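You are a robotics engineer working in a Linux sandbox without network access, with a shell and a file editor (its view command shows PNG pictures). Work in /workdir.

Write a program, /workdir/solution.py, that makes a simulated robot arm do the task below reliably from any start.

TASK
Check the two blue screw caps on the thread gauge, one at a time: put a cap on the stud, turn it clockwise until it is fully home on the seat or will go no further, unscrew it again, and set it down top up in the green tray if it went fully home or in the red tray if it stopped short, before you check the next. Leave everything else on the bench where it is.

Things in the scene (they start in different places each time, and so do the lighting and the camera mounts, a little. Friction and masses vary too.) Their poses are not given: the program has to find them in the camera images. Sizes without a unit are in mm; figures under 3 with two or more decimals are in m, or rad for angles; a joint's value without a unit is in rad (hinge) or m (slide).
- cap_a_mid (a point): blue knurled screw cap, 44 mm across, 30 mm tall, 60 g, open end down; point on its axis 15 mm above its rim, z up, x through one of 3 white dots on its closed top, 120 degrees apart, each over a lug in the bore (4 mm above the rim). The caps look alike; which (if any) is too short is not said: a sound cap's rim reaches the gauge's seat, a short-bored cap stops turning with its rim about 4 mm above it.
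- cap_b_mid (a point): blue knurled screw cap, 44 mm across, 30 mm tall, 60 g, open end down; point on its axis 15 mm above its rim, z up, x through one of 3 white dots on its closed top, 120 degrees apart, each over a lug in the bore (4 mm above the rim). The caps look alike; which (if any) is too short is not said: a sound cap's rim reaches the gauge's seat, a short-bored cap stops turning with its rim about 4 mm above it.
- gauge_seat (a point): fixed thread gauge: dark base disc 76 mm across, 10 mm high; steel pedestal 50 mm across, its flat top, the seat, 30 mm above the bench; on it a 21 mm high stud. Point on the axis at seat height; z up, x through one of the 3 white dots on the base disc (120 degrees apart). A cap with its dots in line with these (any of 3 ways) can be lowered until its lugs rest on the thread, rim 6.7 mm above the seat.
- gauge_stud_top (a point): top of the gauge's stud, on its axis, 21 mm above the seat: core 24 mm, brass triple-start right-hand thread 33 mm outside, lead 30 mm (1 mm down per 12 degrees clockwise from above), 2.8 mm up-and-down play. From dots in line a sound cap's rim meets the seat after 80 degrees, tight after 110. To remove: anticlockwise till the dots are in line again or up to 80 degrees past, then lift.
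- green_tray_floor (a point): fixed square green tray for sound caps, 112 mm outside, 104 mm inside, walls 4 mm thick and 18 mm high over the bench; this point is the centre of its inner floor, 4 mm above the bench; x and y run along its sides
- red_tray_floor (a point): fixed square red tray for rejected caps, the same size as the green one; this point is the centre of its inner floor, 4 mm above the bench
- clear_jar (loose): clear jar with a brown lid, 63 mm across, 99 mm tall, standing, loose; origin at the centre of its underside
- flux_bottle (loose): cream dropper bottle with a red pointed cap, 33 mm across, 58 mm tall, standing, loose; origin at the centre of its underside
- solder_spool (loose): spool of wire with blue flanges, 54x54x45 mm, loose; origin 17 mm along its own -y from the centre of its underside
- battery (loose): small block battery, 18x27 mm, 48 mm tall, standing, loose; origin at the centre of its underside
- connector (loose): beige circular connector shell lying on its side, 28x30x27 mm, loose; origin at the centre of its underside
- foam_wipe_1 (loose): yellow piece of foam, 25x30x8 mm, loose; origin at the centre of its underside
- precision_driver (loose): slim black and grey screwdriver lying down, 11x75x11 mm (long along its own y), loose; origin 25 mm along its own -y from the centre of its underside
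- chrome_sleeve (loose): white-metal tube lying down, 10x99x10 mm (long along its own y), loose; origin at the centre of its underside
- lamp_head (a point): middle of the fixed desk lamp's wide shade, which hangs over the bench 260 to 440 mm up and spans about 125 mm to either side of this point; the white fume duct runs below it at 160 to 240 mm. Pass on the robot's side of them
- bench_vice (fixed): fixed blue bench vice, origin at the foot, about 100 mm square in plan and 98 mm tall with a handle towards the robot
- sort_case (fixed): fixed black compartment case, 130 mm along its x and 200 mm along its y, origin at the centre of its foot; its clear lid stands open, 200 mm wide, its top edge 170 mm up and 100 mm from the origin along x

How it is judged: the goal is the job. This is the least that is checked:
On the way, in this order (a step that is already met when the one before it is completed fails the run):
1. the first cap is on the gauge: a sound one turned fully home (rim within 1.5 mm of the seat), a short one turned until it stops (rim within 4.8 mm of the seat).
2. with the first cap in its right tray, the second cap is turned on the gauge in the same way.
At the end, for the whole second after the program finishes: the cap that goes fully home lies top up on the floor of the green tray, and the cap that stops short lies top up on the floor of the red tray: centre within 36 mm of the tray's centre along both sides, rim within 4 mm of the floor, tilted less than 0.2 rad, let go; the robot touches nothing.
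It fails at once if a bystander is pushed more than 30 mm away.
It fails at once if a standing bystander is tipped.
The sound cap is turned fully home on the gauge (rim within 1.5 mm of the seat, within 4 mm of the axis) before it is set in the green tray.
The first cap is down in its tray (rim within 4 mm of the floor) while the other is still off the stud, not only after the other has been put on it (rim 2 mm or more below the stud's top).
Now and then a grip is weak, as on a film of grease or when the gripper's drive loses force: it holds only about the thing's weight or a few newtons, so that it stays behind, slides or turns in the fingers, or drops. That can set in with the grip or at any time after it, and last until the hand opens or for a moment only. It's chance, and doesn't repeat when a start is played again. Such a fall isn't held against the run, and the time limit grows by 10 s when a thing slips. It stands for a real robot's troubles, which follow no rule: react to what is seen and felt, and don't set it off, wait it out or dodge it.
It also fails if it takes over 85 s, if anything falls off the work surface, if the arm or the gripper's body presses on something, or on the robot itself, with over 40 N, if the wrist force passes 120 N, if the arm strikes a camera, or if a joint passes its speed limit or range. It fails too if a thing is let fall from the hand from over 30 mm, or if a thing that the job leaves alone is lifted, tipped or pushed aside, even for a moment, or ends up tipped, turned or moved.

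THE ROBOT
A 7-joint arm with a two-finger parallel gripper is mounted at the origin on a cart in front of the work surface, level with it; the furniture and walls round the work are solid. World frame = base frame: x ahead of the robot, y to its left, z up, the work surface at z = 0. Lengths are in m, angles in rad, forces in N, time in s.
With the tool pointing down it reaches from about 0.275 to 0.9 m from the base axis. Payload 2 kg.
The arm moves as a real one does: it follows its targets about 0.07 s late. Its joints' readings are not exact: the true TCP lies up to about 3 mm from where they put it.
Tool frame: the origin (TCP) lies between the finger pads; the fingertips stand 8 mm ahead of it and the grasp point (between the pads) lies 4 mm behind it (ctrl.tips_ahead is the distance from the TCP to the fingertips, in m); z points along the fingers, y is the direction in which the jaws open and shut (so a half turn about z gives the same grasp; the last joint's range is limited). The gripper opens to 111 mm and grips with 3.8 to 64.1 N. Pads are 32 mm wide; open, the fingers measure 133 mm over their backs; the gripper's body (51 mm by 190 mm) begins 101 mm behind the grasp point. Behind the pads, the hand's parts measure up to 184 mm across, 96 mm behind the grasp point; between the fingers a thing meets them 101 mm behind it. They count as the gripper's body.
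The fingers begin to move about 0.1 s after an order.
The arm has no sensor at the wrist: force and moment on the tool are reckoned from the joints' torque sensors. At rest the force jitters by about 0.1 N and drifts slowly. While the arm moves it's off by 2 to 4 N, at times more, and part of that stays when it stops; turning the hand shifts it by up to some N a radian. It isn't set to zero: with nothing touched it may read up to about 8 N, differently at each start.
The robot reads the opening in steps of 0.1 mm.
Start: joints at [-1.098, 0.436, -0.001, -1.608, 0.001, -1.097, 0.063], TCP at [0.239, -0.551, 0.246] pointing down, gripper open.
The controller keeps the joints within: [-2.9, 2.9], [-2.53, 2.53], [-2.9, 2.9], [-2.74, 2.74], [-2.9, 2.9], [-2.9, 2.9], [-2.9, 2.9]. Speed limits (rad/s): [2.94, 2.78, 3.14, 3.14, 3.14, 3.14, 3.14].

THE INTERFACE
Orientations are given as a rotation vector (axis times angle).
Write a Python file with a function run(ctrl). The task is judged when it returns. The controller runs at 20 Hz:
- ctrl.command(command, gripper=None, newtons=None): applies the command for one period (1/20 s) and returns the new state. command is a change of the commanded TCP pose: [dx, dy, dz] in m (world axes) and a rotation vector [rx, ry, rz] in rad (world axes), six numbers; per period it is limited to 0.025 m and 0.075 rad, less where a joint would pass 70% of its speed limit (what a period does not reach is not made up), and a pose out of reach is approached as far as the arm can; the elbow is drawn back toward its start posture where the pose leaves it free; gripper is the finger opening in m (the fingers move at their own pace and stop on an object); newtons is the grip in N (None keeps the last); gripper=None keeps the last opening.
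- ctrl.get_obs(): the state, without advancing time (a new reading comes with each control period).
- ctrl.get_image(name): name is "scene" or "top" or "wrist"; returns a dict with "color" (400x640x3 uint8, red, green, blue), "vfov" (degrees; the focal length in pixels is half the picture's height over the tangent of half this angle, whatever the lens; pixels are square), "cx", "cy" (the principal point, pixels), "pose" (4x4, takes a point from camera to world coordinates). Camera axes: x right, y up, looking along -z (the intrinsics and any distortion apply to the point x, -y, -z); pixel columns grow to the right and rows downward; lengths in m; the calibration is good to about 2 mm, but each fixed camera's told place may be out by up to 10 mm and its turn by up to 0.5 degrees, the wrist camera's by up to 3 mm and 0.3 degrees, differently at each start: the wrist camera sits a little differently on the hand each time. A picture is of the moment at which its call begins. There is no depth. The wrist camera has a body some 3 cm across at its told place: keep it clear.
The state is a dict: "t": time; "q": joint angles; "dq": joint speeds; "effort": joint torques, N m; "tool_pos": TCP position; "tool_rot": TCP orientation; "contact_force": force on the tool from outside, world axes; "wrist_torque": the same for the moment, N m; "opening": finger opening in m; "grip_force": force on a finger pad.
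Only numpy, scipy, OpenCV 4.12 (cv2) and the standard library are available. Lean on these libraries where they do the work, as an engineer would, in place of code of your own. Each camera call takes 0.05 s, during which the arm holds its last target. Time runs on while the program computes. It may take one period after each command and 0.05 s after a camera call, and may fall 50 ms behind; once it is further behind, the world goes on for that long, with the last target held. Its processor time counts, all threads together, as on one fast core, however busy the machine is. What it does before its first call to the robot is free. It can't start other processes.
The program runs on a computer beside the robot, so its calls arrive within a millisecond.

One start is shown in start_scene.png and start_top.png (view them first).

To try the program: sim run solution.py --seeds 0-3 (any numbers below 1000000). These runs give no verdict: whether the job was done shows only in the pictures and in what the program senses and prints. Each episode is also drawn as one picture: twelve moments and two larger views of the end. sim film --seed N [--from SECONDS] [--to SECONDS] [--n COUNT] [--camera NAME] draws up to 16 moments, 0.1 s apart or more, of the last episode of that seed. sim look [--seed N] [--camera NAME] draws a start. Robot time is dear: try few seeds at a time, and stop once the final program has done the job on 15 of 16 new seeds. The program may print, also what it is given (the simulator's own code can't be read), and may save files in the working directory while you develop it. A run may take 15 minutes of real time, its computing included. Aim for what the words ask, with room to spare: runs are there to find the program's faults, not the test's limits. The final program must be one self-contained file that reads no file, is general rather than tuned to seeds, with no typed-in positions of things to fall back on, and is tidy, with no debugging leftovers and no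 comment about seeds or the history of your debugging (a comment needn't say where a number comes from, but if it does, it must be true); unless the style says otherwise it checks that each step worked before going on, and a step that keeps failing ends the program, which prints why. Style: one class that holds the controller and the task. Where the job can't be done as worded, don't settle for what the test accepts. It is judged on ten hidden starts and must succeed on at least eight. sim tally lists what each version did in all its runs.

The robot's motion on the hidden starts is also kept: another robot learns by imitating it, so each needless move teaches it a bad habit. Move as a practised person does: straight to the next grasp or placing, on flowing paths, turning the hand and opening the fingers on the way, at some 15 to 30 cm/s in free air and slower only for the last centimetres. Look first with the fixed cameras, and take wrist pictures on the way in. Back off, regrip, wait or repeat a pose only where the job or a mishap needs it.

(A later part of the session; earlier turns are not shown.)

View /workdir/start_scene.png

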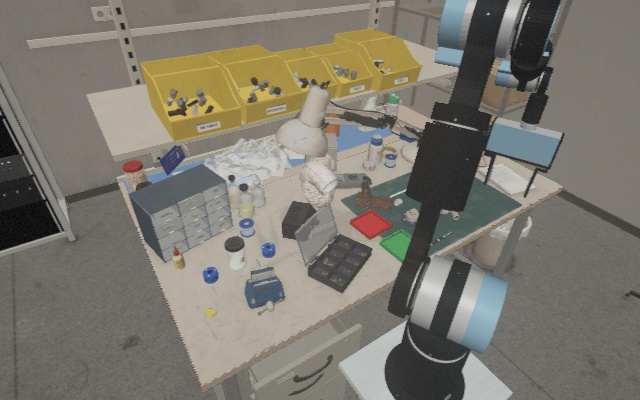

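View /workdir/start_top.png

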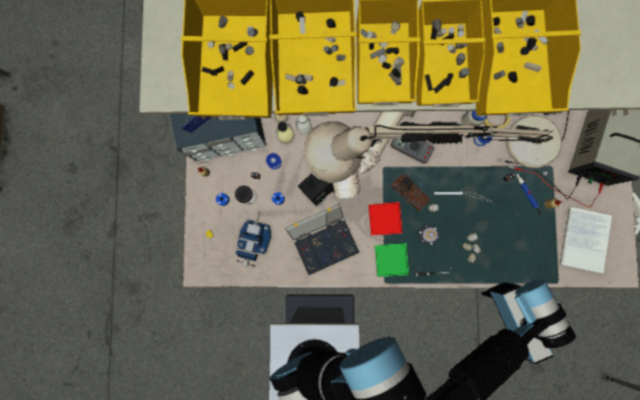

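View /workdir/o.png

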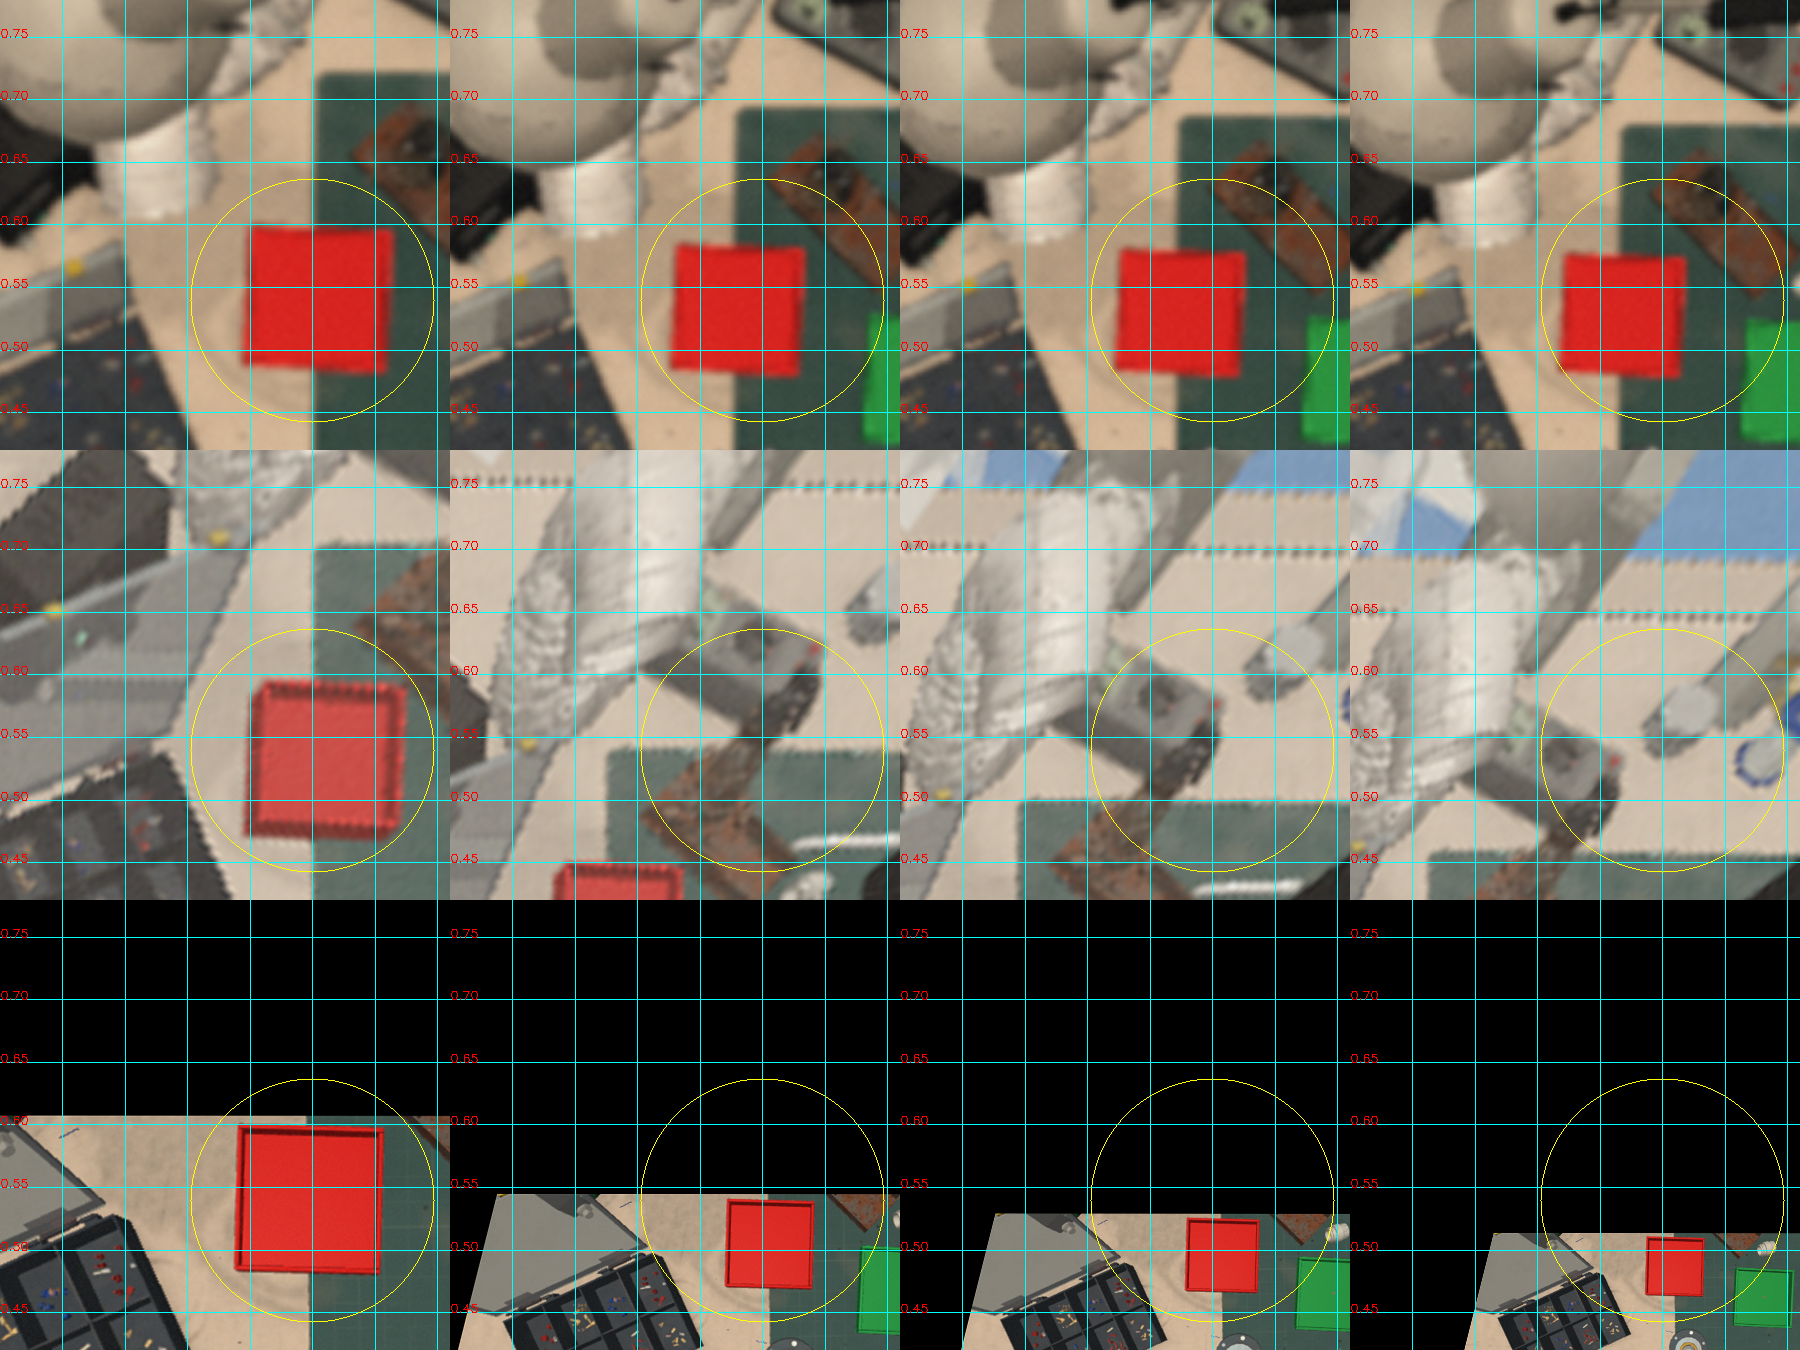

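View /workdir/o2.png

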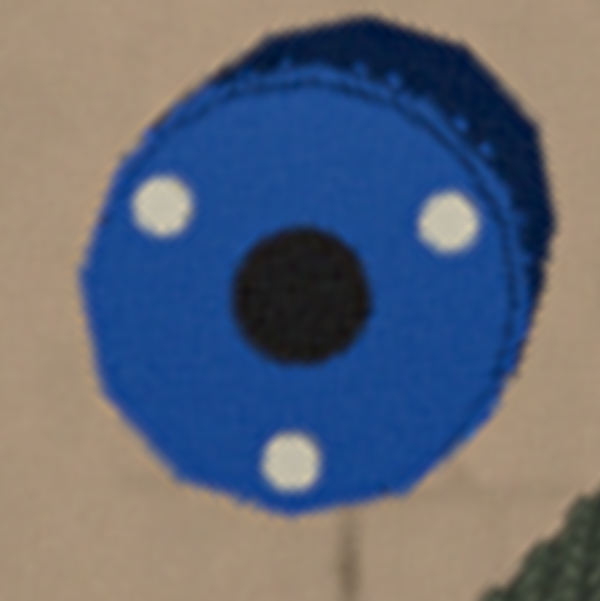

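```bash
cd /workdir; cat > p1.py <<'E'
"""Check two screw caps on a thread gauge and sort them into the green or red tray.

A pose is (x, y, z, heading). The hand always points down and its heading is that
of its x axis. The pose of a cap or of the gauge is that of its three white dots.
"""
import cv2
import numpy as np
from scipy.ndimage import gaussian_filter1d
from scipy.optimize import least_squares
from scipy.spatial.transform import Rotation

DEG = np.pi / 180
THIRD = 120 * DEG
PERIOD = 0.05

# The things, in m and rad.
CAP_HEIGHT = 0.030
CAP_RADIUS = 0.022
CAP_FACET = 30 * DEG            # twelve flats, with a corner at each dot
CAP_HUB = 0.007                 # radius of the dark spot in the middle of the top
CAP_RING, CAP_DOT = 0.0165, 0.003
GAUGE_RING, GAUGE_DOT = 0.0315, 0.0035
DISC_HEIGHT = 0.010
SEAT_HEIGHT = 0.030
STUD_LENGTH = 0.021
THREAD_REST = 0.0067            # rim over the seat with the dots in line
THREAD_PLAY = 0.0028
LEAD = 0.030 / (2 * np.pi)
TRAY_SIDE, TRAY_WALL, TRAY_FLOOR = 0.112, 0.018, 0.004
#CONSTS

# ---------------------------------------------------------------- geometry

def wrap(angle, period=2 * np.pi):
    """The equivalent of an angle that is nearest to zero."""
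    return (angle + period / 2) % period - period / 2


def direction(angle):
    """Level unit vector(s) at the given heading(s)."""
    return np.stack([np.cos(angle), np.sin(angle), np.zeros_like(angle)], -1)


def bearing(point):
    return np.arctan2(point[1], point[0])


def apart(a, b):
    """Distance between two points in plan."""
    return np.hypot(a[0] - b[0], a[1] - b[1])


def turned(offset, angle):
    """A pose offset with its x and y turned about the vertical."""
    c, s = np.cos(angle), np.sin(angle)
    return np.r_[c * offset[0] - s * offset[1], s * offset[0] + c * offset[1], offset[2:]]


def at_height(pose, z):
    return np.r_[pose[:2], z, pose[3:]]


def dots_of(pose, ring):
    return pose[:3] + ring * direction(pose[3] + THIRD * np.arange(3))


# ------------------------------------------------------------------ cameras

def focal(view):
    return view["color"].shape[0] / 2 / np.tan(view["vfov"] * DEG / 2)


def project(view, points):
    """Pixels at which world points appear."""
    local = (points - view["pose"][:3, 3]) @ view["pose"][:3, :3]
    return focal(view) * local[..., :2] / local[..., 2:] * [-1, 1] + [view["cx"], view["cy"]]


def unproject(view, pixel, z):
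    """The world point at height z that appears at a pixel."""
    ray = view["pose"][:3, :3] @ [pixel[0] - view["cx"], view["cy"] - pixel[1], -focal(view)]
    eye = view["pose"][:3, 3]
    return eye + ray * (z - eye[2]) / ray[2]


def remounted(view, mount):
    """A wrist view with its told pose corrected by a 4x4 mounting error."""
    return dict(view, pose=view["told"] @ mount)


def sample(view, points):
    """Colours seen at a two-dimensional array of world points."""
    pixels = project(view, points).astype(np.float32)
    return cv2.remap(view["color"], pixels, None, cv2.INTER_LINEAR).astype(np.float32)


def level_grid(centre, reach, step):
    """Square array of points in the level plane round a centre."""
    count = round(reach / step)
    ticks = step * np.arange(-count, count + 1)
    x, y = np.meshgrid(ticks, ticks, indexing="ij")
    return np.dstack([x, y, np.zeros_like(x)]) + centre[:3]


def radii(reach, step):
    return np.linalg.norm(level_grid(np.zeros(3), reach, step), axis=2)


def in_picture(view, points):
    pixels = project(view, points)
    return bool(np.all((pixels > 2) & (pixels < np.array(view["color"].shape[1::-1]) - 3)))


# ------------------------------------------------------------------- vision

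def colour_mask(rgb, name):
    red, green, blue = cv2.split(rgb.astype(np.float32))
    if name == "red":
        mask = (red > 2 * green) & (red > 2 * blue) & (red > 45)
    elif name == "green":
        mask = (green > 1.55 * red) & (green > 1.4 * blue) & (green > 35)
    else:
        mask = (blue > 1.7 * red + 8) & (blue > 1.35 * green)
    return mask.astype(np.uint8)


def find_tray(view, name):
    """Pose of a tray's floor, or None unless its whole outline is seen."""
    count, _, stats, centres = cv2.connectedComponentsWithStats(colour_mask(view["color"], name))
    if count < 2:
        return None
    rough = unproject(view, centres[1 + np.argmax(stats[1:, cv2.CC_STAT_AREA])], TRAY_FLOOR)
    step = 0.001
    grid = level_grid(at_height(rough, 0), 0.095, step)
    # The footprint is what looks coloured both at bench level and at the top of the walls.
    mask = (colour_mask(sample(view, grid), name)
            & colour_mask(sample(view, grid + [0, 0, TRAY_WALL]), name))
    outlines, _ = cv2.findContours(mask, cv2.RETR_EXTERNAL, cv2.CHAIN_APPROX_SIMPLE)
    if not outlines:
        return None
    (column, row), sides, angle = cv2.minAreaRect(max(outlines, key=cv2.contourArea))
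    pixel_size = view["pose"][2, 3] / focal(view)
    if np.abs(step * np.array(sides) - TRAY_SIDE).max() > 3 * pixel_size:
        return None
    return np.r_[grid[0, 0, :2] + step * np.array([row, column]), TRAY_FLOOR, -angle * DEG]


def dot_heading(view, centre, ring):
    """Heading of three bright dots on a ring, and how strongly they stand out."""
    angles = np.arange(0, 360, 5) * DEG
    light = sample(view, centre + ring * direction(angles)[None])[0, :, 0]
    harmonic = np.mean(light * np.exp(3j * angles))
    return np.angle(harmonic) / 3, abs(harmonic) / (light.mean() + 1)


def rough_caps(view):
    """Poses of the caps standing in a distant view, the most cap-like first."""
    mask = cv2.morphologyEx(colour_mask(view["color"], "blue"), cv2.MORPH_CLOSE, np.ones((3, 3)))
    found = []
    for outline in cv2.findContours(mask, cv2.RETR_EXTERNAL, cv2.CHAIN_APPROX_NONE)[0]:
        pixel, radius = cv2.minEnclosingCircle(outline)
        centre = unproject(view, pixel, CAP_HEIGHT)
        size = radius * (view["pose"][2, 3] - CAP_HEIGHT) / focal(view)
        filled = cv2.contourArea(cv2.convexHull(outline)) / (np.pi * radius ** 2)
        if not 0.75 < size / CAP_RADIUS < 1.3 or filled < 0.65:
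            continue
        grid = level_grid(centre, 0.007, 0.001)
        blue = cv2.GaussianBlur(sample(view, grid)[..., 2], (0, 0), 2)
        hub = grid[np.unravel_index(blue.argmin(), blue.shape)]
        heading, strength = dot_heading(view, hub, CAP_RING)
        around = sample(view, hub + 0.014 * direction(np.arange(12) * CAP_FACET)[None])
        darkness = 1 - blue.min() / around[..., 2].mean()
        if darkness > 0.2 and strength > 0.08:
            found.append((darkness * strength, np.r_[hub, heading]))
    return [pose for _, pose in sorted(found, key=lambda item: -item[0])]


def rough_gauge(view, near):
    """Pose of the gauge in a distant view: a brass ring on a bright disc on a dark one."""
    step = 0.003
    grid = level_grid(at_height(near, SEAT_HEIGHT), 0.39, step)
    rgb = sample(view, grid)
    radius = radii(0.036, step)
    steel = cv2.GaussianBlur(np.float32(radius < 0.025), (0, 0), 1)
    brass = cv2.GaussianBlur(np.float32(abs(radius - 0.0145) < 0.003), (0, 0), 1.3)
    score = np.ones(1)
    for picture, template in ((rgb.mean(2), steel), (rgb[..., 0] - rgb[..., 2], brass)):
        match = cv2.matchTemplate(picture, template, cv2.TM_CCOEFF_NORMED)
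        score = score * np.maximum(match, 0)
    if score.max() < 0.25:
        return None
    index = np.array(np.unravel_index(score.argmax(), score.shape)) + len(radius) // 2
    centre = at_height(grid[tuple(index)], DISC_HEIGHT)
    return match_gauge(view, centre, 0.006)


def match_gauge(view, near, reach):
    """The pose within reach of a guess at which the gauge's white dots match best."""
    step = 0.001
    grid = level_grid(near, reach + GAUGE_RING + 0.008, step)
    light = sample(view, grid).min(2)
    spots = cv2.morphologyEx(light, cv2.MORPH_TOPHAT,
                             cv2.getStructuringElement(cv2.MORPH_ELLIPSE, (13, 13)))
    spots = cv2.GaussianBlur(spots, (0, 0), 2.5)
    span = len(grid) // 2 + np.arange(-round(reach / step), round(reach / step) + 1)
    headings = np.arange(0, 120, 2) * DEG
    scores = []
    for heading in headings:
        shifts = np.rint(dots_of(np.r_[0, 0, 0, heading], GAUGE_RING) / step).astype(int)
        scores.append(sum(spots[np.ix_(span + i, span + j)] for i, j, _ in shifts))
    k, i, j = np.unravel_index(np.argmax(scores), np.shape(scores))
    return np.r_[grid[span[i], span[j]], headings[k]]


def find_dot(view, guess, radius):
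    """Pixel of the white dot near a world point, or None unless all of it shows."""
    step = radius / 10
    grid = level_grid(guess, 2.6 * radius, step)
    light = sample(view, grid)[..., 0]
    middle = np.where(radii(2.6 * radius, step) < 1.4 * radius, light, 0)
    peak = np.unravel_index(cv2.GaussianBlur(middle, (0, 0), 4).argmax(), light.shape)
    ground = np.percentile(light, 30)
    contrast = light[peak] - ground
    if contrast < 35:
        return None
    labels = cv2.connectedComponents(np.uint8(light > ground + contrast / 2))[1]
    blob = grid[labels == labels[peak]]
    centre = blob.mean(0)
    size = step * np.sqrt(len(blob) / np.pi)
    if not 0.85 < size / radius < 1.2 or np.linalg.norm(blob - centre, axis=1).max() > 1.15 * size:
        return None
    return project(view, centre)


def gauge_dots(view, gauge):
    """Indices and pixels of those of the gauge's dots that lie clear on the dark disc."""
    indices, pixels = [], []
    for index, guess in enumerate(dots_of(gauge, GAUGE_RING)):
        pixel = find_dot(view, guess, GAUGE_DOT)
        if pixel is None:
            continue
        ring = unproject(view, pixel, guess[2]) + 0.0052 * direction(np.arange(24) * 15 * DEG)
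        around = sample(view, ring[None])[0]
        usual = np.median(around, 0)
        if np.abs(around - usual).max() < 0.55 * usual.mean():
            indices.append(index)
            pixels.append(pixel)
    return indices, np.array(pixels)


def find_caps(view):
    """Poses of the caps whose tops show in a wrist view; their size gives their height."""
    outlines, nesting = cv2.findContours(colour_mask(view["color"], "blue"),
                                         cv2.RETR_CCOMP, cv2.CHAIN_APPROX_NONE)
    caps = []
    for index, outline in enumerate(outlines):
        if nesting[0, index, 3] < 0 or cv2.contourArea(outline) < 45:
            continue
        pixel, axes, _ = cv2.fitEllipse(outline)
        ground = unproject(view, pixel, 0)
        if sample(view, ground[None, None]).max() > 90:
            continue
        eye = view["pose"][:3, 3]
        unit = project(view, ground + CAP_HUB * np.eye(3)[:2]) - pixel
        scale = np.sqrt(4 * abs(np.linalg.det(unit)) / max(np.prod(axes), 1))
        for stretch in (1.0, 1.12, 0.9):
            cap = fit_cap(view, eye + stretch * scale * (ground - eye))
            if cap is not None:
                caps.append(cap)
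                break
    return caps


def fit_cap(view, hub):
    """Pose of the cap whose hub is near a world point, or None if no dots fit there."""
    guess = np.r_[hub, dot_heading(view, hub, CAP_RING)[0]]
    pixels = [find_dot(view, dot, CAP_DOT) for dot in dots_of(guess, CAP_RING)]
    if any(pixel is None for pixel in pixels):
        return None
    fit = least_squares(lambda pose: (project(view, dots_of(pose, CAP_RING)) - pixels).ravel(),
                        guess, method="lm")
    return fit.x if np.abs(fit.fun).max() < 1.5 else None

E
cat > t1.py <<'E'
from p1 import *
import pickle,time
np.set_printoptions(precision=2,suppress=True,linewidth=200)
U=np.array([1e3,1e3,1e3,1/DEG]);f=lambda p:None if p is None else p*U
for i in range(6):
    v=pickle.load(open(f'd/s{i}.pkl','rb'))['top'];t=time.time()
    g,r=find_tray(v,'green'),find_tray(v,'red');G=rough_gauge(v,(g+r)/2)
    print(f(g),f(r),f(G),[f(c) for c in rough_caps(v)],time.time()-t)
    if i==0:G0=G
L,I=pickle.load(open('d/ex1.pkl','rb'));S=[]
for o,v in I:
    t=time.time();c=find_caps(v);t1=time.time();g=match_gauge(v,G0,.024);d=gauge_dots(v,g);t2=time.time()
    print([f(x) for x in c],f(g),d[0],f(find_tray(v,'red')),round(t1-t,3),round(t2-t1,3),round(time.time()-t2,3))
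    if d[0]:S.append((v,d))
def res(x):
    M=np.eye(4);M[:3,:3]=Rotation.from_rotvec(x[3:6]).as_matrix();M[:3,3]=x[:3]
    return np.concatenate([(project(dict(v,pose=v['pose']@M),dots_of(x[6:10],x[10])[d[0]])-d[1]).ravel()/.2 for v,d in S]+[x[:3]/.002,x[3:6]/.003])
r=least_squares(res,np.r_[np.zeros(6),match_gauge(I[1][1],G0,.024),.0315],x_scale=.001);print(r.x*1e3,r.fun*.2)
print(np.array([o['effort'][6] for _,_,o in L[60:140]]))
E
python3 t1.py
```

```text
[ 476.57 -422.92    4.     -4.01] [ 540.48 -252.8     4.     -2.82] [ 381.53 -273.86   10.    108.  ] [array([622.7 , 146.14,  30.  ,  40.59]), array([593.11, 345.18,  30.  ,  55.79])] 0.060820817947387695
[ 390.89 -271.48    4.    -82.6 ] [ 527.86 -253.05    4.    -81.74] [ 462.38 -416.26   10.     80.  ] [array([562.23, 333.89,  30.  ,  10.68]), array([615.17, 138.02,  30.  , -16.67])] 0.021958589553833008
[ 540.21 -246.35    4.     -6.07] [ 466.42 -410.22    4.     -4.4 ] [ 384.32 -266.29   10.     68.  ] [array([615.29, 142.47,  30.  , -52.09]), array([602.33, 343.41,  30.  ,  40.92])] 0.022556543350219727
[ 464.68 -413.12    4.     -0.8 ] [ 523.35 -220.37    4.    -89.35] [ 373.02 -251.75   10.     54.  ] [array([573.09, 350.72,  30.  , -29.19]), array([617.38, 143.12,  30.  , -10.88])] 0.024410247802734375
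[ 535.78 -237.29    4.     -8.13] [ 373.31 -266.88    4.     -4.9 ] [ 457.54 -400.08   10.     94.  ] [array([586.92, 348.8 ,  30.  , -38.83]), array([634.22, 143.98,  30.  ,  19.39])] 0.02435588836669922
[ 388.04 -247.23    4.     -4.09] [ 517.83 -226.22    4.    -83.88] [ 467.93 -415.73   10.      0.  ] [array([567.39, 349.54,  30.  , -48.54]), array([590.07, 129.59,  30.  ,  42.8 ])] 0.023674726486206055
[] [ 377.53 -270.86   10.    110.  ] [1, 2] [ 538.54 -243.83    4.     -1.4 ] 0.009 0.007 0.006
[] [ 378.53 -272.86   10.    110.  ] [2] [ 538.32 -246.82    4.     -1.64] 0.002 0.007 0.006
[] [ 378.53 -273.86   10.    110.  ] [2] [ 538.17 -247.29    4.     -1.57] 0.002 0.007 0.006
[] [ 378.53 -273.86   10.    110.  ] [2] [ 537.92 -248.04    4.     -1.64] 0.002 0.007 0.006
[] [ 377.53 -274.86   10.    108.  ] [2] None 0.002 0.007 0.006
[] [ 378.53 -277.86   10.    110.  ] [0, 2] [ 537.75 -250.94    4.     -1.55] 0.002 0.007 0.006
[] [ 378.53 -275.86   10.    110.  ] [0, 2] [ 537.54 -249.85    4.     -1.59] 0.002 0.007 0.006
[] [ 378.53 -273.86   10.    110.  ] [2] [ 537.7  -247.85    4.     -1.57] 0.002 0.007 0.006
[array([613.23, 151.19,  33.85,  42.2 ])] [ 383.53 -292.86   10.     28.  ] [0] None 0.032 0.007 0.008
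[array([581.7 , 350.01,  32.53,  56.52])] [ 357.53 -297.86   10.      0.  ] [] None 0.009 0.006 0.007
[array([582.53, 349.15,  32.29,  56.62]), array([616.87, 151.77,  29.5 ,  42.19])] [ 357.53 -297.86   10.      0.  ] [] None 0.021 0.006 0.008
[array([583.32, 348.14,  30.51,  56.56]), array([617.56, 150.39,  28.97,  42.33])] [ 357.53 -297.86   10.      0.  ] [] None 0.017 0.006 0.007
[array([583.48, 347.73,  30.85,  56.8 ]), array([617.59, 150.  ,  28.86,  42.41])] [ 357.53 -297.86   10.      0.  ] [] None 0.029 0.009 0.008
[array([583.64, 347.24,  30.91,  56.78])] [ 357.53 -297.86   10.      0.  ] [] None 0.015 0.006 0.007
[  13.57    4.02    0.94  -47.33   37.45  -99.67  380.03 -277.11   43.62 1818.42   26.26] [-2.68  3.5   1.52  5.49  1.96 -5.88  1.4  -3.99 -0.02  0.06 -1.02  1.27  0.74  1.96 -2.9   1.24  2.77 -2.73 -1.26 -1.78  1.2  -5.17 -0.77  6.48  1.36  0.4   0.09 -3.16  2.5  -6.64]
[0.08 0.07 0.11 0.1  0.11 0.11 0.13 0.14 0.13 0.12 0.13 0.1  0.1  0.1  0.12 0.13 0.14 0.13 0.12 0.14 0.08 0.09 0.14 0.16 0.15 0.15 0.11 0.19 0.22 0.23 0.26 0.27 0.28 0.29 0.33 0.32 0.35 0.37 0.4
 0.4  0.38 0.4  0.39 0.38 0.38 0.37 0.38 0.39 0.6  0.59 0.55 0.58 0.55 0.53 0.55 0.52 0.5  0.48 0.5  0.53 0.48 0.47 0.47 0.46 0.43 0.42 0.39 0.4  0.42 0.39 0.38 0.39 0.41 0.4  0.35 0.25 0.25 0.4
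 0.4  0.39]
```

```bash
cd /workdir; cat > t2.py <<'E'
from p1 import *
import pickle
np.set_printoptions(precision=2,suppress=True,linewidth=200)
L,I=pickle.load(open('d/ex1.pkl','rb'));S=[]
G0=np.r_[.3815,-.2738,.01,108*DEG]
for o,v in I[:8]:
    g=match_gauge(v,G0,.024);ii=[];pp=[]
    for k,d in enumerate(dots_of(g,GAUGE_RING)):
        p=find_dot(v,d,GAUGE_DOT)
        if p is None: print(k,None);continue
        a=sample(v,(unproject(v,p,.01)+.0052*direction(np.arange(24)*15*DEG))[None])[0]
        print(k,a[:,0].astype(int));ii.append(k);pp.append(p)
    S.append((v,(ii,np.array(pp))));print()
def res(x):
    M=np.eye(4);M[:3,:3]=Rotation.from_rotvec(x[3:6]).as_matrix();M[:3,3]=x[:3]
    return np.concatenate([(project(dict(v,pose=v['pose']@M),dots_of(x[6:10],x[10])[d[0]])-d[1]).ravel()/.2 for v,d in S]+[x[:3]/.002,x[3:6]/.003])
r=least_squares(res,np.r_[np.zeros(6),match_gauge(I[1][1],G0,.024),.0315],x_scale=.001);print(r.x*1e3,r.fun*.2)
E
python3 t2.py
```

```text
0 None
1 [90 86 89 91 88 90 91 85 93 90 87 89 85 93 90 85 83 84 91 92 97 99 97 89]
2 [78 81 83 83 86 84 87 87 88 89 89 85 89 86 85 86 90 91 92 89 91 90 79 78]

0 None
1 [ 87  94 114 134 147 136 113  91  84  85  81  84  84  82  76  76  78  75  82  87  88  90  90  88]
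2 [77 80 84 80 79 81 85 85 83 83 82 81 82 81 85 87 84 86 86 85 81 85 85 81]

0 None
1 [ 83 100 140 171 169 167 138  94  82  83  84  82  81  80  77  73  74  77  79  85  86  87  83  85]
2 [80 80 80 80 82 81 81 83 81 81 84 81 80 81 82 82 83 80 79 82 83 81 75 75]

0 [ 82  80  83  79  80  98 130 146 139 112  89  78  82  79 107 175 180 180 179 179 178 176 174 135]
1 [ 83 117 154 181 180 178 153 108  85  79  79  79  77  79  74  67  68  73  80  80  80  83  81  79]
2 [77 78 78 77 79 80 79 81 79 79 81 81 79 78 80 81 82 79 80 80 80 82 78 78]

0 [ 78  77  78  78  75  77  94 107  88  84  75  72  77  75  77  77  82 101 127 129 121  84  75  76]
1 None
2 [72 75 75 75 74 74 76 77 76 75 75 75 75 74 74 77 77 76 74 76 75 75 72 71]

0 [71 70 75 74 72 68 67 71 69 71 70 72 70 72 72 70 71 68 70 72 71 69 72 72]
1 None
2 [66 69 68 70 71 72 71 70 70 68 69 69 69 70 68 69 71 70 70 70 68 68 67 64]

0 [ 80  80  80  79  79  78  95 100  94  87  79  76  78  79  79  83  77  77  76  78  79  79  80  79]
1 None
2 [70 73 77 76 78 78 78 77 78 78 79 78 78 78 79 79 79 78 78 77 76 78 74 73]

0 [ 88  89  84  84  84  90  96 121 124  94  81  83  83  85  84  83  88 124 143 135 109 104  87  87]
1 None
2 [80 81 83 83 81 84 85 86 85 86 85 83 84 84 82 82 87 83 82 81 85 81 82 80]

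[  -1.16    2.32    0.49    0.88   -5.37  -12.14  380.54 -275.03   10.39 1895.97   31.58] [-0.1  -0.11 -0.1  -0.23  0.08 -0.03  0.14 -0.13  0.06 -0.    0.08 -0.02 -0.02  0.   -0.06  0.1  -0.1   0.13 -0.16 -0.11 -0.14 -0.04  0.07 -0.15  0.06 -0.19  0.06  0.19 -0.07  0.22  0.15  0.19  0.17
  0.17 -0.12  0.23  0.05  0.06 -0.36 -0.81]
```

```bash
cd /workdir; python3 - <<'E'
s=open('p1.py').read()
a=s.index('def find_dot');b=s.index('def find_caps')
s=s[:a]+'''def find_dot(view, guess, radius):
    """Pixel of the white dot near a world point, from a circle fitted to its clear edge."""
    step = radius / 6
    grid = level_grid(guess, 3 * radius, step)
    template = np.float32(radii(1.5 * radius, step) < radius)
    match = cv2.matchTemplate(sample(view, grid)[..., 0].copy(), template, cv2.TM_CCOEFF)
    index = np.array(np.unravel_index(match.argmax(), match.shape)) + len(template) // 2
    centre = grid[tuple(index)]

    spokes = direction(np.arange(24) * 15 * DEG)
    lengths = np.linspace(0, 1.5, 16)
    rgb = sample(view, centre + radius * spokes[:, None] * lengths[:, None])
    light = rgb[..., 0]
    ground = np.median(rgb[:, -1], 0)
    contrast = light[:, :4].mean() - ground[0]
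    clear = np.abs(rgb[:, -1] - ground).max(1) < 0.2 * contrast
    if contrast < 30 or clear.sum() < 14:
        return None
    inside = np.clip(2 * (light[clear] - ground[0]) / contrast - 0.5, 0, 1)
    edge = spokes[clear, :2] * (lengths[1] * (inside.sum(1, keepdims=True) - 0.5))
    shift = np.linalg.lstsq(np.c_[2 * edge, np.ones(len(edge))], (edge ** 2).sum(1), rcond=None)[0]
    sizes = np.linalg.norm(edge - shift[:2], axis=1)
    if not 0.85 < sizes.mean() < 1.2 or sizes.std() > 0.06:
        return None
    return project(view, centre + radius * np.r_[shift[:2], 0])


def gauge_dots(view, gauge):
    """Indices and pixels of those of the gauge's dots that show."""
    pixels = [find_dot(view, guess, GAUGE_DOT) for guess in dots_of(gauge, GAUGE_RING)]
    indices = [index for index, pixel in enumerate(pixels) if pixel is not None]
    return indices, np.array([pixels[index] for index in indices])


'''+s[b:]
open('p1.py','w').write(s)
E
python3 t1.py | tail -n +7 | head -18
```

```text
[] [ 377.53 -270.86   10.    110.  ] [1, 2] [ 538.54 -243.83    4.     -1.4 ] 0.009 0.008 0.007
[] [ 378.53 -272.86   10.    110.  ] [0, 1, 2] [ 538.32 -246.82    4.     -1.64] 0.002 0.007 0.006
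[] [ 378.53 -273.86   10.    110.  ] [0, 1, 2] [ 538.17 -247.29    4.     -1.57] 0.002 0.007 0.007
[] [ 378.53 -273.86   10.    110.  ] [1, 2] [ 537.92 -248.04    4.     -1.64] 0.002 0.008 0.008
[] [ 377.53 -274.86   10.    108.  ] [0, 1, 2] None 0.004 0.008 0.006
[] [ 378.53 -277.86   10.    110.  ] [0, 2] [ 537.75 -250.94    4.     -1.55] 0.002 0.007 0.007
[] [ 378.53 -275.86   10.    110.  ] [0, 1, 2] [ 537.54 -249.85    4.     -1.59] 0.002 0.007 0.007
[] [ 378.53 -273.86   10.    110.  ] [0, 1, 2] [ 537.7  -247.85    4.     -1.57] 0.002 0.007 0.006
[array([613.32, 151.32,  33.6 ,  42.2 ])] [ 383.53 -292.86   10.     28.  ] [0] None 0.015 0.007 0.009
[array([581.73, 350.05,  32.37,  56.51])] [ 357.53 -297.86   10.      0.  ] [] None 0.01 0.007 0.007
[array([582.52, 349.07,  32.61,  56.6 ]), array([616.87, 151.76,  29.45,  42.21])] [ 357.53 -297.86   10.      0.  ] [] None 0.022 0.006 0.006
[array([583.32, 348.13,  30.52,  56.56]), array([617.54, 150.28,  28.75,  42.3 ])] [ 357.53 -297.86   10.      0.  ] [] None 0.018 0.006 0.007
[array([583.43, 347.78,  30.62,  56.82]), array([617.59, 150.01,  28.89,  42.35])] [ 357.53 -297.86   10.      0.  ] [] None 0.031 0.007 0.007
[array([583.57, 347.29,  30.66,  56.71])] [ 357.53 -297.86   10.      0.  ] [] None 0.016 0.007 0.007
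[  13.86    0.44   -0.73  -25.55   40.16  -99.44  380.11 -276.1    43.73 1791.16   28.36] [-1.42  8.24  0.4   8.36  1.44 -4.79  1.   -3.93  1.76 -4.01  0.52 -3.23  0.6  -2.4   0.97 -2.79 -0.21  1.21 -0.88 -0.03 -1.52  0.85 -0.66  1.75 -0.28  0.99 -1.76  1.22 -0.49  2.05  0.17 -1.42 -0.03
 -0.93  0.32 -0.69  1.95 -4.2   1.05 -3.88  1.87 -3.35 -2.43 10.54  1.39  0.04 -0.07 -1.7   2.68 -6.63]
[0.08 0.07 0.11 0.1  0.11 0.11 0.13 0.14 0.13 0.12 0.13 0.1  0.1  0.1  0.12 0.13 0.14 0.13 0.12 0.14 0.08 0.09 0.14 0.16 0.15 0.15 0.11 0.19 0.22 0.23 0.26 0.27 0.28 0.29 0.33 0.32 0.35 0.37 0.4
 0.4  0.38 0.4  0.39 0.38 0.38 0.37 0.38 0.39 0.6  0.59 0.55 0.58 0.55 0.53 0.55 0.52 0.5  0.48 0.5  0.53 0.48 0.47 0.47 0.46 0.43 0.42 0.39 0.4  0.42 0.39 0.38 0.39 0.41 0.4  0.35 0.25 0.25 0.4
```

```bash
cd /workdir; python3 - <<'E'
s=open('p1.py').read()
s=s.replace('def rough_gauge(view, near):','def rough_gauge(view, near, reach):').replace('SEAT_HEIGHT), 0.39, step)','SEAT_HEIGHT), reach + 0.036, step)').replace('"""Pose of the gauge in a distant view: a brass ring on a bright disc on a dark one."""','"""Pose of the gauge within reach of a point: a brass ring on a bright disc on a dark one."""')
s=s.replace('#CONSTS\n','''
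# The grasp.
GRASP_DEPTH = 0.013             # TCP below the cap's top
GRIP = 45.0
OPEN_TO_PICK, OPEN_TO_LEAVE = 0.066, 0.058

# The moves.
SPEED, TURN_RATE, ACCELERATION = 0.29, 0.95, 0.8
CREEP = 0.025                   # speed when about to touch
CROSSING_HEIGHT = 0.21          # a held cap passes over the case's open lid
CROSSING_REACH = 0.45           # arm drawn in, on the robot's side of lamp and duct
HOP_HEIGHT = 0.105              # a held cap passes over the stud
WRIST_RANGE = 145 * DEG         # hand's heading either side of the arm's bearing

# The cap's clockwise turn on the stud, from dots in line.
ENTRY_TURN, EXIT_TURN = -6 * DEG, -15 * DEG
SHORT_TURN, HOME_TURN = 62 * DEG, 110 * DEG     # where a short and a sound cap go tight
TIGHT = 0.45                    # N m

ATTEMPTS = 5

''')
s+='''# --------------------------------------------------------------------- task

class CapChecker:
    def __init__(self, ctrl):
        self.ctrl = ctrl
        self.obs = ctrl.get_obs()
        self.target = self.hand()       # the pose last commanded
        self.velocity = np.zeros(4)
        self.mount = np.eye(4)          # mounting error of the wrist camera
        self.sightings = []             # wrist views of the gauge's dots
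        self.jaw_sighting = None        # wrist view of a cap centred by the jaws
        self.overview = None
        self.gauge = None
        self.trays = {}
        self.filled = {"green": [], "red": []}
        self.waiting = []               # caps not yet touched
        self.cap = None                 # the cap being checked, as last seen
        self.held = None                # its pose in the hand while it is gripped
        self.verdict = None             # its tray, once it has been gauged

    def run(self):
        self.survey()
        while self.waiting:
            self.cap, self.verdict = self.waiting.pop(0), None
            self.check_cap()
        self.travel([at_height(self.target, HOP_HEIGHT)])

    def check_cap(self):
        """Take one cap through the job, resuming from wherever a mishap leaves it."""
        for _ in range(ATTEMPTS):
            trouble = self.pick()
            if not trouble and self.verdict is None:
                trouble = self.put_on_stud() or self.screw_down()
            trouble = trouble or self.unscrew() or self.set_down()
            if not trouble:
                return
            print(f"{self.obs['t']:.1f} s: {trouble}")
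            self.recover()
        raise RuntimeError(f"no success in {ATTEMPTS} attempts: {trouble}")

    # ---- moving

    def hand(self):
        axis = Rotation.from_rotvec(self.obs["tool_rot"]).apply([1, 0, 0])
        arm = bearing(self.obs["tool_pos"])
        return np.r_[self.obs["tool_pos"], arm + wrap(bearing(axis) - arm)]

    def command(self, pose, opening=None):
        change = pose - self.target
        self.obs = self.ctrl.command(np.r_[change[:3], 0, 0, change[3]], opening, GRIP)
        self.target, self.velocity = pose.copy(), change / PERIOD

    def brake(self):
        for _ in range(4):
            self.command(self.target + 0.5 * PERIOD * self.velocity)
        self.command(self.target)

    def schedule(self, waypoints, rounding, end_speed):
        """One pose per period along the waypoints, with corners rounded and speeds ramped."""
        corners = np.array([self.target, *waypoints])
        scale = [1, 1, 1, 0.1]
        along = np.r_[0, np.cumsum(np.linalg.norm(np.diff(corners * scale, axis=0), axis=1))]
        if along[-1] < 0.001:
            return corners[-1:]
        stations, gap = np.linspace(0, along[-1], int(along[-1] / 0.001) + 3, retstep=True)
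        path = np.stack([np.interp(stations, along, column) for column in corners.T], 1)
        pad = int(4 * rounding / gap) + 2
        path = np.pad(path, ((pad, pad), (0, 0)), "reflect", reflect_type="odd")
        path = gaussian_filter1d(path, rounding / gap, axis=0)[pad:-pad]

        gaps = np.linalg.norm(np.diff(path * scale, axis=0), axis=1) + 1e-9
        stations = np.r_[0, np.cumsum(gaps)]
        slope = np.gradient(path, stations, axis=0)
        bend = np.linalg.norm(np.gradient(slope[:, :3], stations, axis=0), axis=1)
        limit = np.max([np.linalg.norm(slope[:, :3], axis=1) / SPEED,
                        abs(slope[:, 3]) / TURN_RATE, np.sqrt(bend / 1.5)], axis=0) ** -2
        limit = np.minimum(limit, (0.04 + 5 * (stations[-1] - stations)) ** 2)
        limit[[0, -1]] = max(self.velocity[:3] @ slope[0, :3], 0) ** 2, end_speed ** 2
        ramp = 2 * ACCELERATION * stations
        limit = np.minimum.accumulate(limit - ramp) + ramp
        limit = np.minimum.accumulate((limit + ramp)[::-1])[::-1] - ramp
        speed = np.sqrt(np.maximum(limit, 0))
        times = np.r_[0, np.cumsum(2 * gaps / (speed[1:] + speed[:-1]))]
        ticks = np.linspace(0, times[-1], int(np.ceil(times[-1] / PERIOD)) + 1)[1:]
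        return np.stack([np.interp(ticks, times, column) for column in path.T], 1)

    def travel(self, waypoints, rounding=0.02, end_speed=0.0, opening=None, aim=None, marks=()):
        """Flow through the waypoints; return what went wrong, if anything.

        A wrist picture is taken where the path passes each of the marks, and the rest
        of the path is then bent towards the goal that aim() gives.
        """
        poses = self.schedule(waypoints, rounding, end_speed)
        last = len(poses) - 1
        shots = {np.linalg.norm(poses[:, :3] - mark[:3], axis=1).argmin() for mark in marks}
        most = np.array([0.002, 0.002, 0.002, 0.015])
        shift, wanted = np.zeros(4), np.zeros(4)
        usual_force = self.obs["contact_force"].copy()
        tick = 0
        while tick <= last or np.any(abs(wanted - shift) > 0.1 * most):
            shift += np.clip(0.5 * (wanted - shift), -most, most)
            # A picture holds the target for a period, so aim at the middle of both periods.
            span = 2 if tick in shots or tick - 1 in shots else 1
            pose = poses[np.minimum(tick + np.arange(span), last)].mean(0) + shift
            pose[3] = np.clip(pose[3], self.target[3] - 0.07, self.target[3] + 0.07)
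            self.command(pose, opening if pose[2] > 2 * CAP_HEIGHT else None)
            trouble = self.grip_trouble()
            usual_force += 0.1 * (self.obs["contact_force"] - usual_force)
            if np.linalg.norm(self.obs["contact_force"] - usual_force) > 15:
                self.command(self.target + np.clip(self.hand() - self.target, -0.014, 0.014))
                self.command(self.target)
                return "the hand met something"
            if span == 2 and not trouble:
                shots -= {tick, tick - 1}
                trouble = self.look()
                if aim and not trouble:
                    wanted = aim() - poses[-1]
            if trouble:
                self.brake()
                return trouble
            tick += span
        return None

    def route(self, goal, past=None):
        """Waypoints up, over and straight down to a goal, and the rounding that suits them."""
        start = self.target
        sweep = bearing(goal) - bearing(start)
        station = np.mean([self.gauge, *self.trays.values()], axis=0)
        if apart(start, goal) < 0.02:
            height, rounding = max(start[2], goal[2] + 0.025), 0.005
        elif max(apart(start, station), apart(goal, station)) < 0.16:
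            height, rounding = HOP_HEIGHT, 0.02
        else:
            height, rounding = CROSSING_HEIGHT, 0.05
        points = [at_height(start, max(height, start[2]))[:3]]
        if height == CROSSING_HEIGHT and abs(sweep) > 20 * DEG:
            lead = 6 * DEG * np.sign(sweep)
            leaving = bearing(start) + lead if past is None else bearing(past)
            points += [at_height(CROSSING_REACH * direction(angle), height)
                       for angle in (leaving, bearing(goal) - max(lead, sweep / 4, key=abs))]
        points = np.array([*points, at_height(goal, height)[:3]])
        along = np.r_[0, np.cumsum(np.linalg.norm(np.diff(points, axis=0), axis=1) + 1e-6)]
        headings = start[3] + (goal[3] - start[3]) * along / along[-1]
        return [*np.c_[points, headings], goal], rounding

    def set_jaws(self, opening):
        """Move the fingers and wait until they have arrived or stopped."""
        for tick in range(30):
            before = self.obs["opening"]
            self.command(self.target, opening)
            if abs(self.obs["opening"] - opening) < 0.003:
                return
            if tick > 3 and abs(self.obs["opening"] - before) < 0.00015:
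                return

    def release(self):
        self.held = None
        self.set_jaws(OPEN_TO_LEAVE)

    # ---- looking

    def survey(self):
        """Find the trays, the gauge and the caps with the top camera."""
        for _ in range(ATTEMPTS):
            view = self.overview = self.ctrl.get_image("top")
            self.trays = {name: find_tray(view, name) for name in self.filled}
            self.waiting = sorted(rough_caps(view)[:2], key=lambda cap: apart(cap, self.target))
            if len(self.waiting) == 2 and all(tray is not None for tray in self.trays.values()):
                self.gauge = rough_gauge(view, np.mean(list(self.trays.values()), axis=0), 0.3)
                if self.gauge is not None:
                    return
        raise RuntimeError("the top camera does not show two caps, two trays and the gauge")

    def look(self):
        """Update what is known from a wrist picture; return what is wrong, if anything."""
        self.obs = self.ctrl.get_obs()
        view = self.ctrl.get_image("wrist")
        view = remounted(dict(view, told=view["pose"], hand=self.hand()), self.mount)
        if apart(view["pose"][:3, 3], self.gauge) < 0.17:
            self.sight_gauge(view)
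            view = remounted(view, self.mount)
        for name, tray in self.trays.items():
            seen = find_tray(view, name) if in_picture(view, tray[:3]) else None
            if seen is not None and apart(seen, tray) < 0.035 and apart(seen, view["hand"]) < 0.2:
                self.trays[name] = seen
        return self.sight_cap(view)

    def sight_gauge(self, view):
        guess = self.gauge if self.sightings else rough_gauge(view, self.gauge, 0.03)
        if guess is None:
            return
        indices, pixels = gauge_dots(view, guess)
        if len(indices) >= (1 if self.sightings else 2):
            self.sightings = self.sightings[:3] + self.sightings[3:][-6:] + [(view, indices, pixels)]
            self.calibrate(guess)

    def calibrate(self, guess):
        """Fit the gauge's pose and the camera's mounting error to all the sightings.

        The arm's own error changes with its pose, so the farther a view was taken from
        the latest one, the less its overall offset counts.
        """
        def mount_of(values):
            mount = np.eye(4)
            mount[:3, :3], mount[:3, 3] = cv2.Rodrigues(values[7:])[0], values[4:7]
            return mount

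        def misfit(values):
            mount, dots = mount_of(values), dots_of(values[:4], GAUGE_RING)
            parts = [values[4:7] / 0.002, values[7:] / 0.004, [(values[2] - DISC_HEIGHT) / 0.002]]
            for (view, indices, pixels), doubt in zip(self.sightings, doubts):
                error = project(remounted(view, mount), dots[indices]) - pixels
                parts += [error.mean(0) / doubt, (error - error.mean(0)).ravel() / 0.15]
            if self.jaw_sighting:
                view, in_camera = self.jaw_sighting
                offset = (view["told"] @ mount @ in_camera)[:3] - view["hand"][:3]
                parts.append([turned(offset, -view["hand"][3])[1] / 0.0003])
            return np.concatenate(parts)

        latest = self.sightings[-1][0]["hand"]
        doubts = [0.1 + np.linalg.norm((view["hand"] - latest) * [3, 3, 3, 0.2])
                  for view, _, _ in self.sightings]
        start = np.r_[guess, self.mount[:3, 3], cv2.Rodrigues(self.mount[:3, :3])[0].ravel()]
        values = least_squares(misfit, start, loss="soft_l1", f_scale=2, x_scale=0.001, max_nfev=5).x
        self.gauge, self.mount = values[:4], mount_of(values)

    def sight_cap(self, view):
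        hand = view["hand"]
        expected = self.cap if self.held is None else hand + turned(self.held, hand[3])
        caps = find_caps(view) if in_picture(view, expected[:3]) else []
        caps = [cap for cap in caps if apart(cap, expected) < 0.035]
        self.cap_in_sight = bool(caps)
        if not caps:
            return None if self.held is None else "the cap is not upright in the hand"
        self.cap = min(caps, key=lambda cap: apart(cap, expected))
        self.cap[3] = expected[3] + wrap(self.cap[3] - expected[3], THIRD)
        if self.held is None:
            return None
        self.held = turned(self.cap - hand, -hand[3])
        if self.held[2] < 0:
            return "the cap slid out of the fingers"
        self.jaw_sighting = view, np.linalg.solve(view["pose"], np.r_[self.cap[:3], 1])
        return None

    def grip_trouble(self):
        if self.held is not None and abs(self.obs["opening"] - 2 * CAP_RADIUS) > 0.005:
            return "the cap is not between the fingers"
        return None

    # ---- the cap and the hand

    def holding_at(self, cap):
        """The hand's pose that puts the held cap at a given pose."""
        return cap - turned(self.held, cap[3] - self.held[3])

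    def carried(self, hand):
        """The held cap's pose for a given pose of the hand."""
        return hand + turned(self.held, hand[3])

    def rim_height(self, cap):
        """Height of a cap's rim over the seat."""
        return cap[2] - CAP_HEIGHT - (self.gauge[2] - DISC_HEIGHT + SEAT_HEIGHT)

    def on_stud(self):
        return apart(self.cap, self.gauge) < 0.005 and -0.005 < self.rim_height(self.cap) < 0.017

    def entry_heading(self, cap_in_hand):
        """The hand's heading that lines the dots up and leaves the wrist room to turn."""
        wanted = bearing(self.gauge) + WRIST_RANGE - THIRD / 2
        return wanted + wrap(self.gauge[3] - ENTRY_TURN - cap_in_hand - wanted, THIRD)

    def grasp_heading(self):
        """The heading, square to a pair of flats, that keeps the hand away from clutter."""
        arm = bearing(self.cap)
        headings = arm + wrap(self.cap[3] + CAP_FACET * (np.arange(12) + 0.5) - arm)
        headings = headings[abs(headings - arm) < WRIST_RANGE]
        grid = level_grid(at_height(self.cap, 0.07), 0.11, 0.004)
        rgb = sample(self.overview, grid)
        bench = np.median(rgb, axis=(0, 1))
        clutter = grid[np.abs(rgb - bench).max(2) > 0.3 * bench.max()] - self.cap[:3]

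        def cost(heading):
            across = abs(clutter @ direction(heading))
            along = abs(clutter @ direction(heading + np.pi / 2))
            crowding = np.sum((across < 0.04) & (along < 0.105)) / 40
            onward = abs(self.entry_heading(self.cap[3] - heading) - heading)
            return crowding + 0.5 * abs(heading - self.target[3]) + 0.7 * onward

        return min(headings, key=cost)

    # ---- the steps; each returns what went wrong, if anything

    def pick(self):
        heading = self.grasp_heading()

        def aim():
            square = wrap(self.cap[3] + CAP_FACET / 2 - heading, CAP_FACET)
            return np.r_[self.cap[:2], self.cap[2] - GRASP_DEPTH, heading + square]

        goal = aim()
        marks = [goal + [0, 0, rise, 0] for rise in (0.2, 0.11, 0.055)]
        waypoints, rounding = self.route(goal, None if self.sightings else self.gauge)
        if not self.sightings:
            marks += [waypoints[1] + [0, side, 0, 0] for side in (-0.1, -0.04, 0.02)]
        trouble = self.travel(waypoints, rounding, opening=OPEN_TO_PICK, aim=aim, marks=marks)
        if trouble or not self.cap_in_sight:
            return trouble or "the cap is not where it was seen"
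        self.set_jaws(0)
        self.held = turned(self.cap - self.hand(), -self.hand()[3])
        return self.grip_trouble() or self.look()

    def put_on_stud(self):
        if self.on_stud():
            return None
        heading = self.entry_heading(self.held[3]) + self.held[3]

        def aim():
            top = SEAT_HEIGHT - DISC_HEIGHT + STUD_LENGTH + 0.004 + CAP_HEIGHT
            lined_up = heading + wrap(self.gauge[3] - ENTRY_TURN - heading, THIRD)
            return self.holding_at(np.r_[self.gauge[:3] + [0, 0, top], lined_up])

        goal = aim()
        waypoints, rounding = self.route(goal)
        marks = [self.target + [0, 0, 0.02, 0], *waypoints[:2],
                 *(goal + [0, 0, rise, 0] for rise in (0.11, 0.04, 0.008))]
        trouble = self.travel(waypoints, rounding, CREEP, aim=aim, marks=marks)
        if trouble:
            return trouble
        goal = aim()
        self.in_line = goal[3] + self.held[3] + ENTRY_TURN
        self.lower(at_height(goal, goal[2] - 0.004 - STUD_LENGTH + THREAD_REST - 0.003))
        print('DBG rest', self.rim_height(self.carried(self.hand())), self.gauge, self.held, self.mount[:3,3])
        return self.look()

    def lower(self, goal):
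        """Creep straight down to a goal; stop and return True if the cap touches first."""
        free = self.obs["contact_force"][2]
        while self.target[2] > goal[2]:
            steer = np.clip(0.3 * (goal - self.hand())[:2], -0.0002, 0.0002)
            self.command(self.target + np.r_[steer, -CREEP * PERIOD, 0])
            if self.obs["contact_force"][2] - free > 4:
                self.command(at_height(self.target, self.hand()[2]))
                return True
        return False

    def turn(self):
        """The held cap's clockwise turn from dots in line."""
        return self.in_line - self.hand()[3] - self.held[3]

    def screw_down(self):
        free = self.obs["contact_force"].copy()
        self.command(self.target + [0, 0, 0.001, 0])
        self.command(self.target)
        self.free = self.obs["contact_force"].copy()
        torque = self.obs["wrist_torque"][2]
        while self.turn() < HOME_TURN + 15 * DEG:
            self.twist(-1.5 * DEG)
            if self.obs["wrist_torque"][2] - torque > TIGHT:
                break
            torque += 0.1 * (self.obs["wrist_torque"][2] - torque)
        self.command(np.r_[self.target[:3], self.hand()[3]])
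        before = self.turn()
        trouble = self.look()
        print('DBG tight', before / DEG, self.turn() / DEG, self.rim_height(self.cap), self.held, self.mount[:3,3])
        self.verdict = "green" if self.turn() > 90 * DEG else "red"
        return trouble

    def twist(self, angle):
        """One period's turn along the thread about the cap's axis, giving way to forces."""
        force = self.obs["contact_force"] - self.free
        excess = force - np.clip(force, [-8, -8, -3], [8, 8, 3])
        give = np.clip(0.00003 * excess, -0.0005, 0.0005)
        self.command(self.holding_at(self.carried(self.target) + np.r_[give + [0, 0, LEAD * angle], angle]))

    def unscrew(self):
        while self.turn() > EXIT_TURN:
            self.twist(3 * DEG)
        trouble = self.look()
        self.travel([self.target + [0, 0, 0.02, 0]], end_speed=0.1)
        return trouble

    def set_down(self):
        tray = self.trays[self.verdict]
        heading = self.target[3] + wrap(tray[3] - self.target[3], np.pi / 2)

        def aim():
            tray = self.trays[self.verdict]
            return self.holding_at(np.r_[tray[:2], tray[2] + CAP_HEIGHT + 0.005, heading + self.held[3]])

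        waypoints, rounding = self.route(aim())
        trouble = self.travel(waypoints, rounding, CREEP, aim=aim, marks=waypoints[:-1])
        if trouble:
            return trouble
        print('DBG', self.lower(aim() - [0, 0, 0.01, 0]), self.carried(self.hand()))
        self.release()
        return None

    def recover(self):
        raise RuntimeError("x")


def run(ctrl):
    cv2.setNumThreads(1)
    try:
        CapChecker(ctrl).run()
    except (RuntimeError, ctrl.MotionError) as error:
        print(f"Stopped: {error}")
'''
s=s.replace('else None\n\n# ---','else None\n\n\n# ---')
open('solution.py','w').write(s)
E
cat > rec.py <<'E'

_run=run
def run(ctrl):
    import pickle,traceback
    np.set_printoptions(precision=4,suppress=True,linewidth=200)
    L=[];I=[];box=[]
    class W:
        tips_ahead=ctrl.tips_ahead;MotionError=ctrl.MotionError
        def get_obs(s): return ctrl.get_obs()
        def command(s,c,g=None,n=None):
            o=ctrl.command(c,g,n)
            import sys
            f=sys._getframe(2);L.append((np.array(c),g,o,f.f_code.co_name+'<'+f.f_back.f_code.co_name));return o
        def get_image(s,n):
            o=ctrl.get_obs();d=ctrl.get_image(n);I.append((n,o,d));return d
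    try: _run(W())
    except Exception: print(traceback.format_exc())
    name='r%05d'%(int(abs(I[0][2]['pose'][0,3])*1e7)%100000);print('log',name)
    pickle.dump((L,I),open(f'/workdir/d/{name}.pkl','wb'))
E
cat > dev.sh <<'E'
cat solution.py rec.py > dev.py; sim run dev.py --seeds $1
E
cat > lg.py <<'E'
import sys,pickle,numpy as np,cv2
from scipy.spatial.transform import Rotation as R
np.set_printoptions(precision=1,suppress=True,linewidth=200,floatmode='fixed')
L,I=pickle.load(open(f'd/{sys.argv[1]}.pkl','rb'));a,b=float(sys.argv[2]),float(sys.argv[3]);k=int(sys.argv[4]) if len(sys.argv)>4 else 1
def H(o):
    x=R.from_rotvec(o['tool_rot']).apply([1,0,0]);return np.r_[o['tool_pos']*1e3,np.degrees(np.arctan2(x[1],x[0]))]
T=H(I[0][1])
for i,(c,g,o,w) in enumerate(L):
    T=T+np.r_[c[:3]*1e3,np.degrees(c[5])]
    if a<=o['t']<=b and i%k==0: print(f"{o['t']:.2f}",w[:16],H(o),T-H(o),o['contact_force'],f"{o['wrist_torque'][2]:.2f} {o['effort'][6]:.2f} {o['opening']*1e3:.1f} {o['grip_force']:.0f}")
J=[]
for n,o,d in I:
    if a<=o['t']<=b: j=d['color'][...,::-1].copy();cv2.putText(j,f"{o['t']:.2f}",(5,390),0,.8,(0,255,255),2);J.append(j)
J=J[:15]
if J:
    J+=[J[0]*0]*(-len(J)%3);cv2.imwrite('o.png',np.vstack([np.hstack(J[i:i+3]) for i in range(0,len(J),3)]))
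E
sh dev.sh 0
```

```text
seed 0: ran (36.7 s)
  peaks (forces smoothed over 0.04 s; joint_speed as a share of its limit): {'wrist_N': 39.04, 'joint_speed': 0.32}
  printed:
    DBG rest 0.005109757932635545 [ 0.3811 -0.2745  0.0106  1.9078] [ 0.0018 -0.      0.0115 -0.2614] [-0.0002  0.0023 -0.0001]
    DBG tight 126.4127435038266 126.30298237439338 -0.0009477744634716068 [ 0.002  -0.0002  0.0119 -0.2598] [-0.0002  0.0022 -0.0002]
    DBG True [ 0.4781 -0.4209  0.0327 -0.31  ]
    DBG rest 0.00403257437035779 [ 0.381  -0.2753  0.0113  1.9093] [ 0.0005 -0.0001  0.0061 -0.2625] [-0.0012  0.0026 -0.0007]
    DBG tight 87.18592825169455 86.94333867501918 0.002111931010320079 [ 0.0004 -0.0001  0.0063 -0.2577] [-0.0009  0.0023 -0.0006]
    DBG True [ 0.5397 -0.2517  0.0337 -0.2901]
    log r67854
seed 0 drawn, picture: /workdir/pics/film_8_0.png
1 run
```

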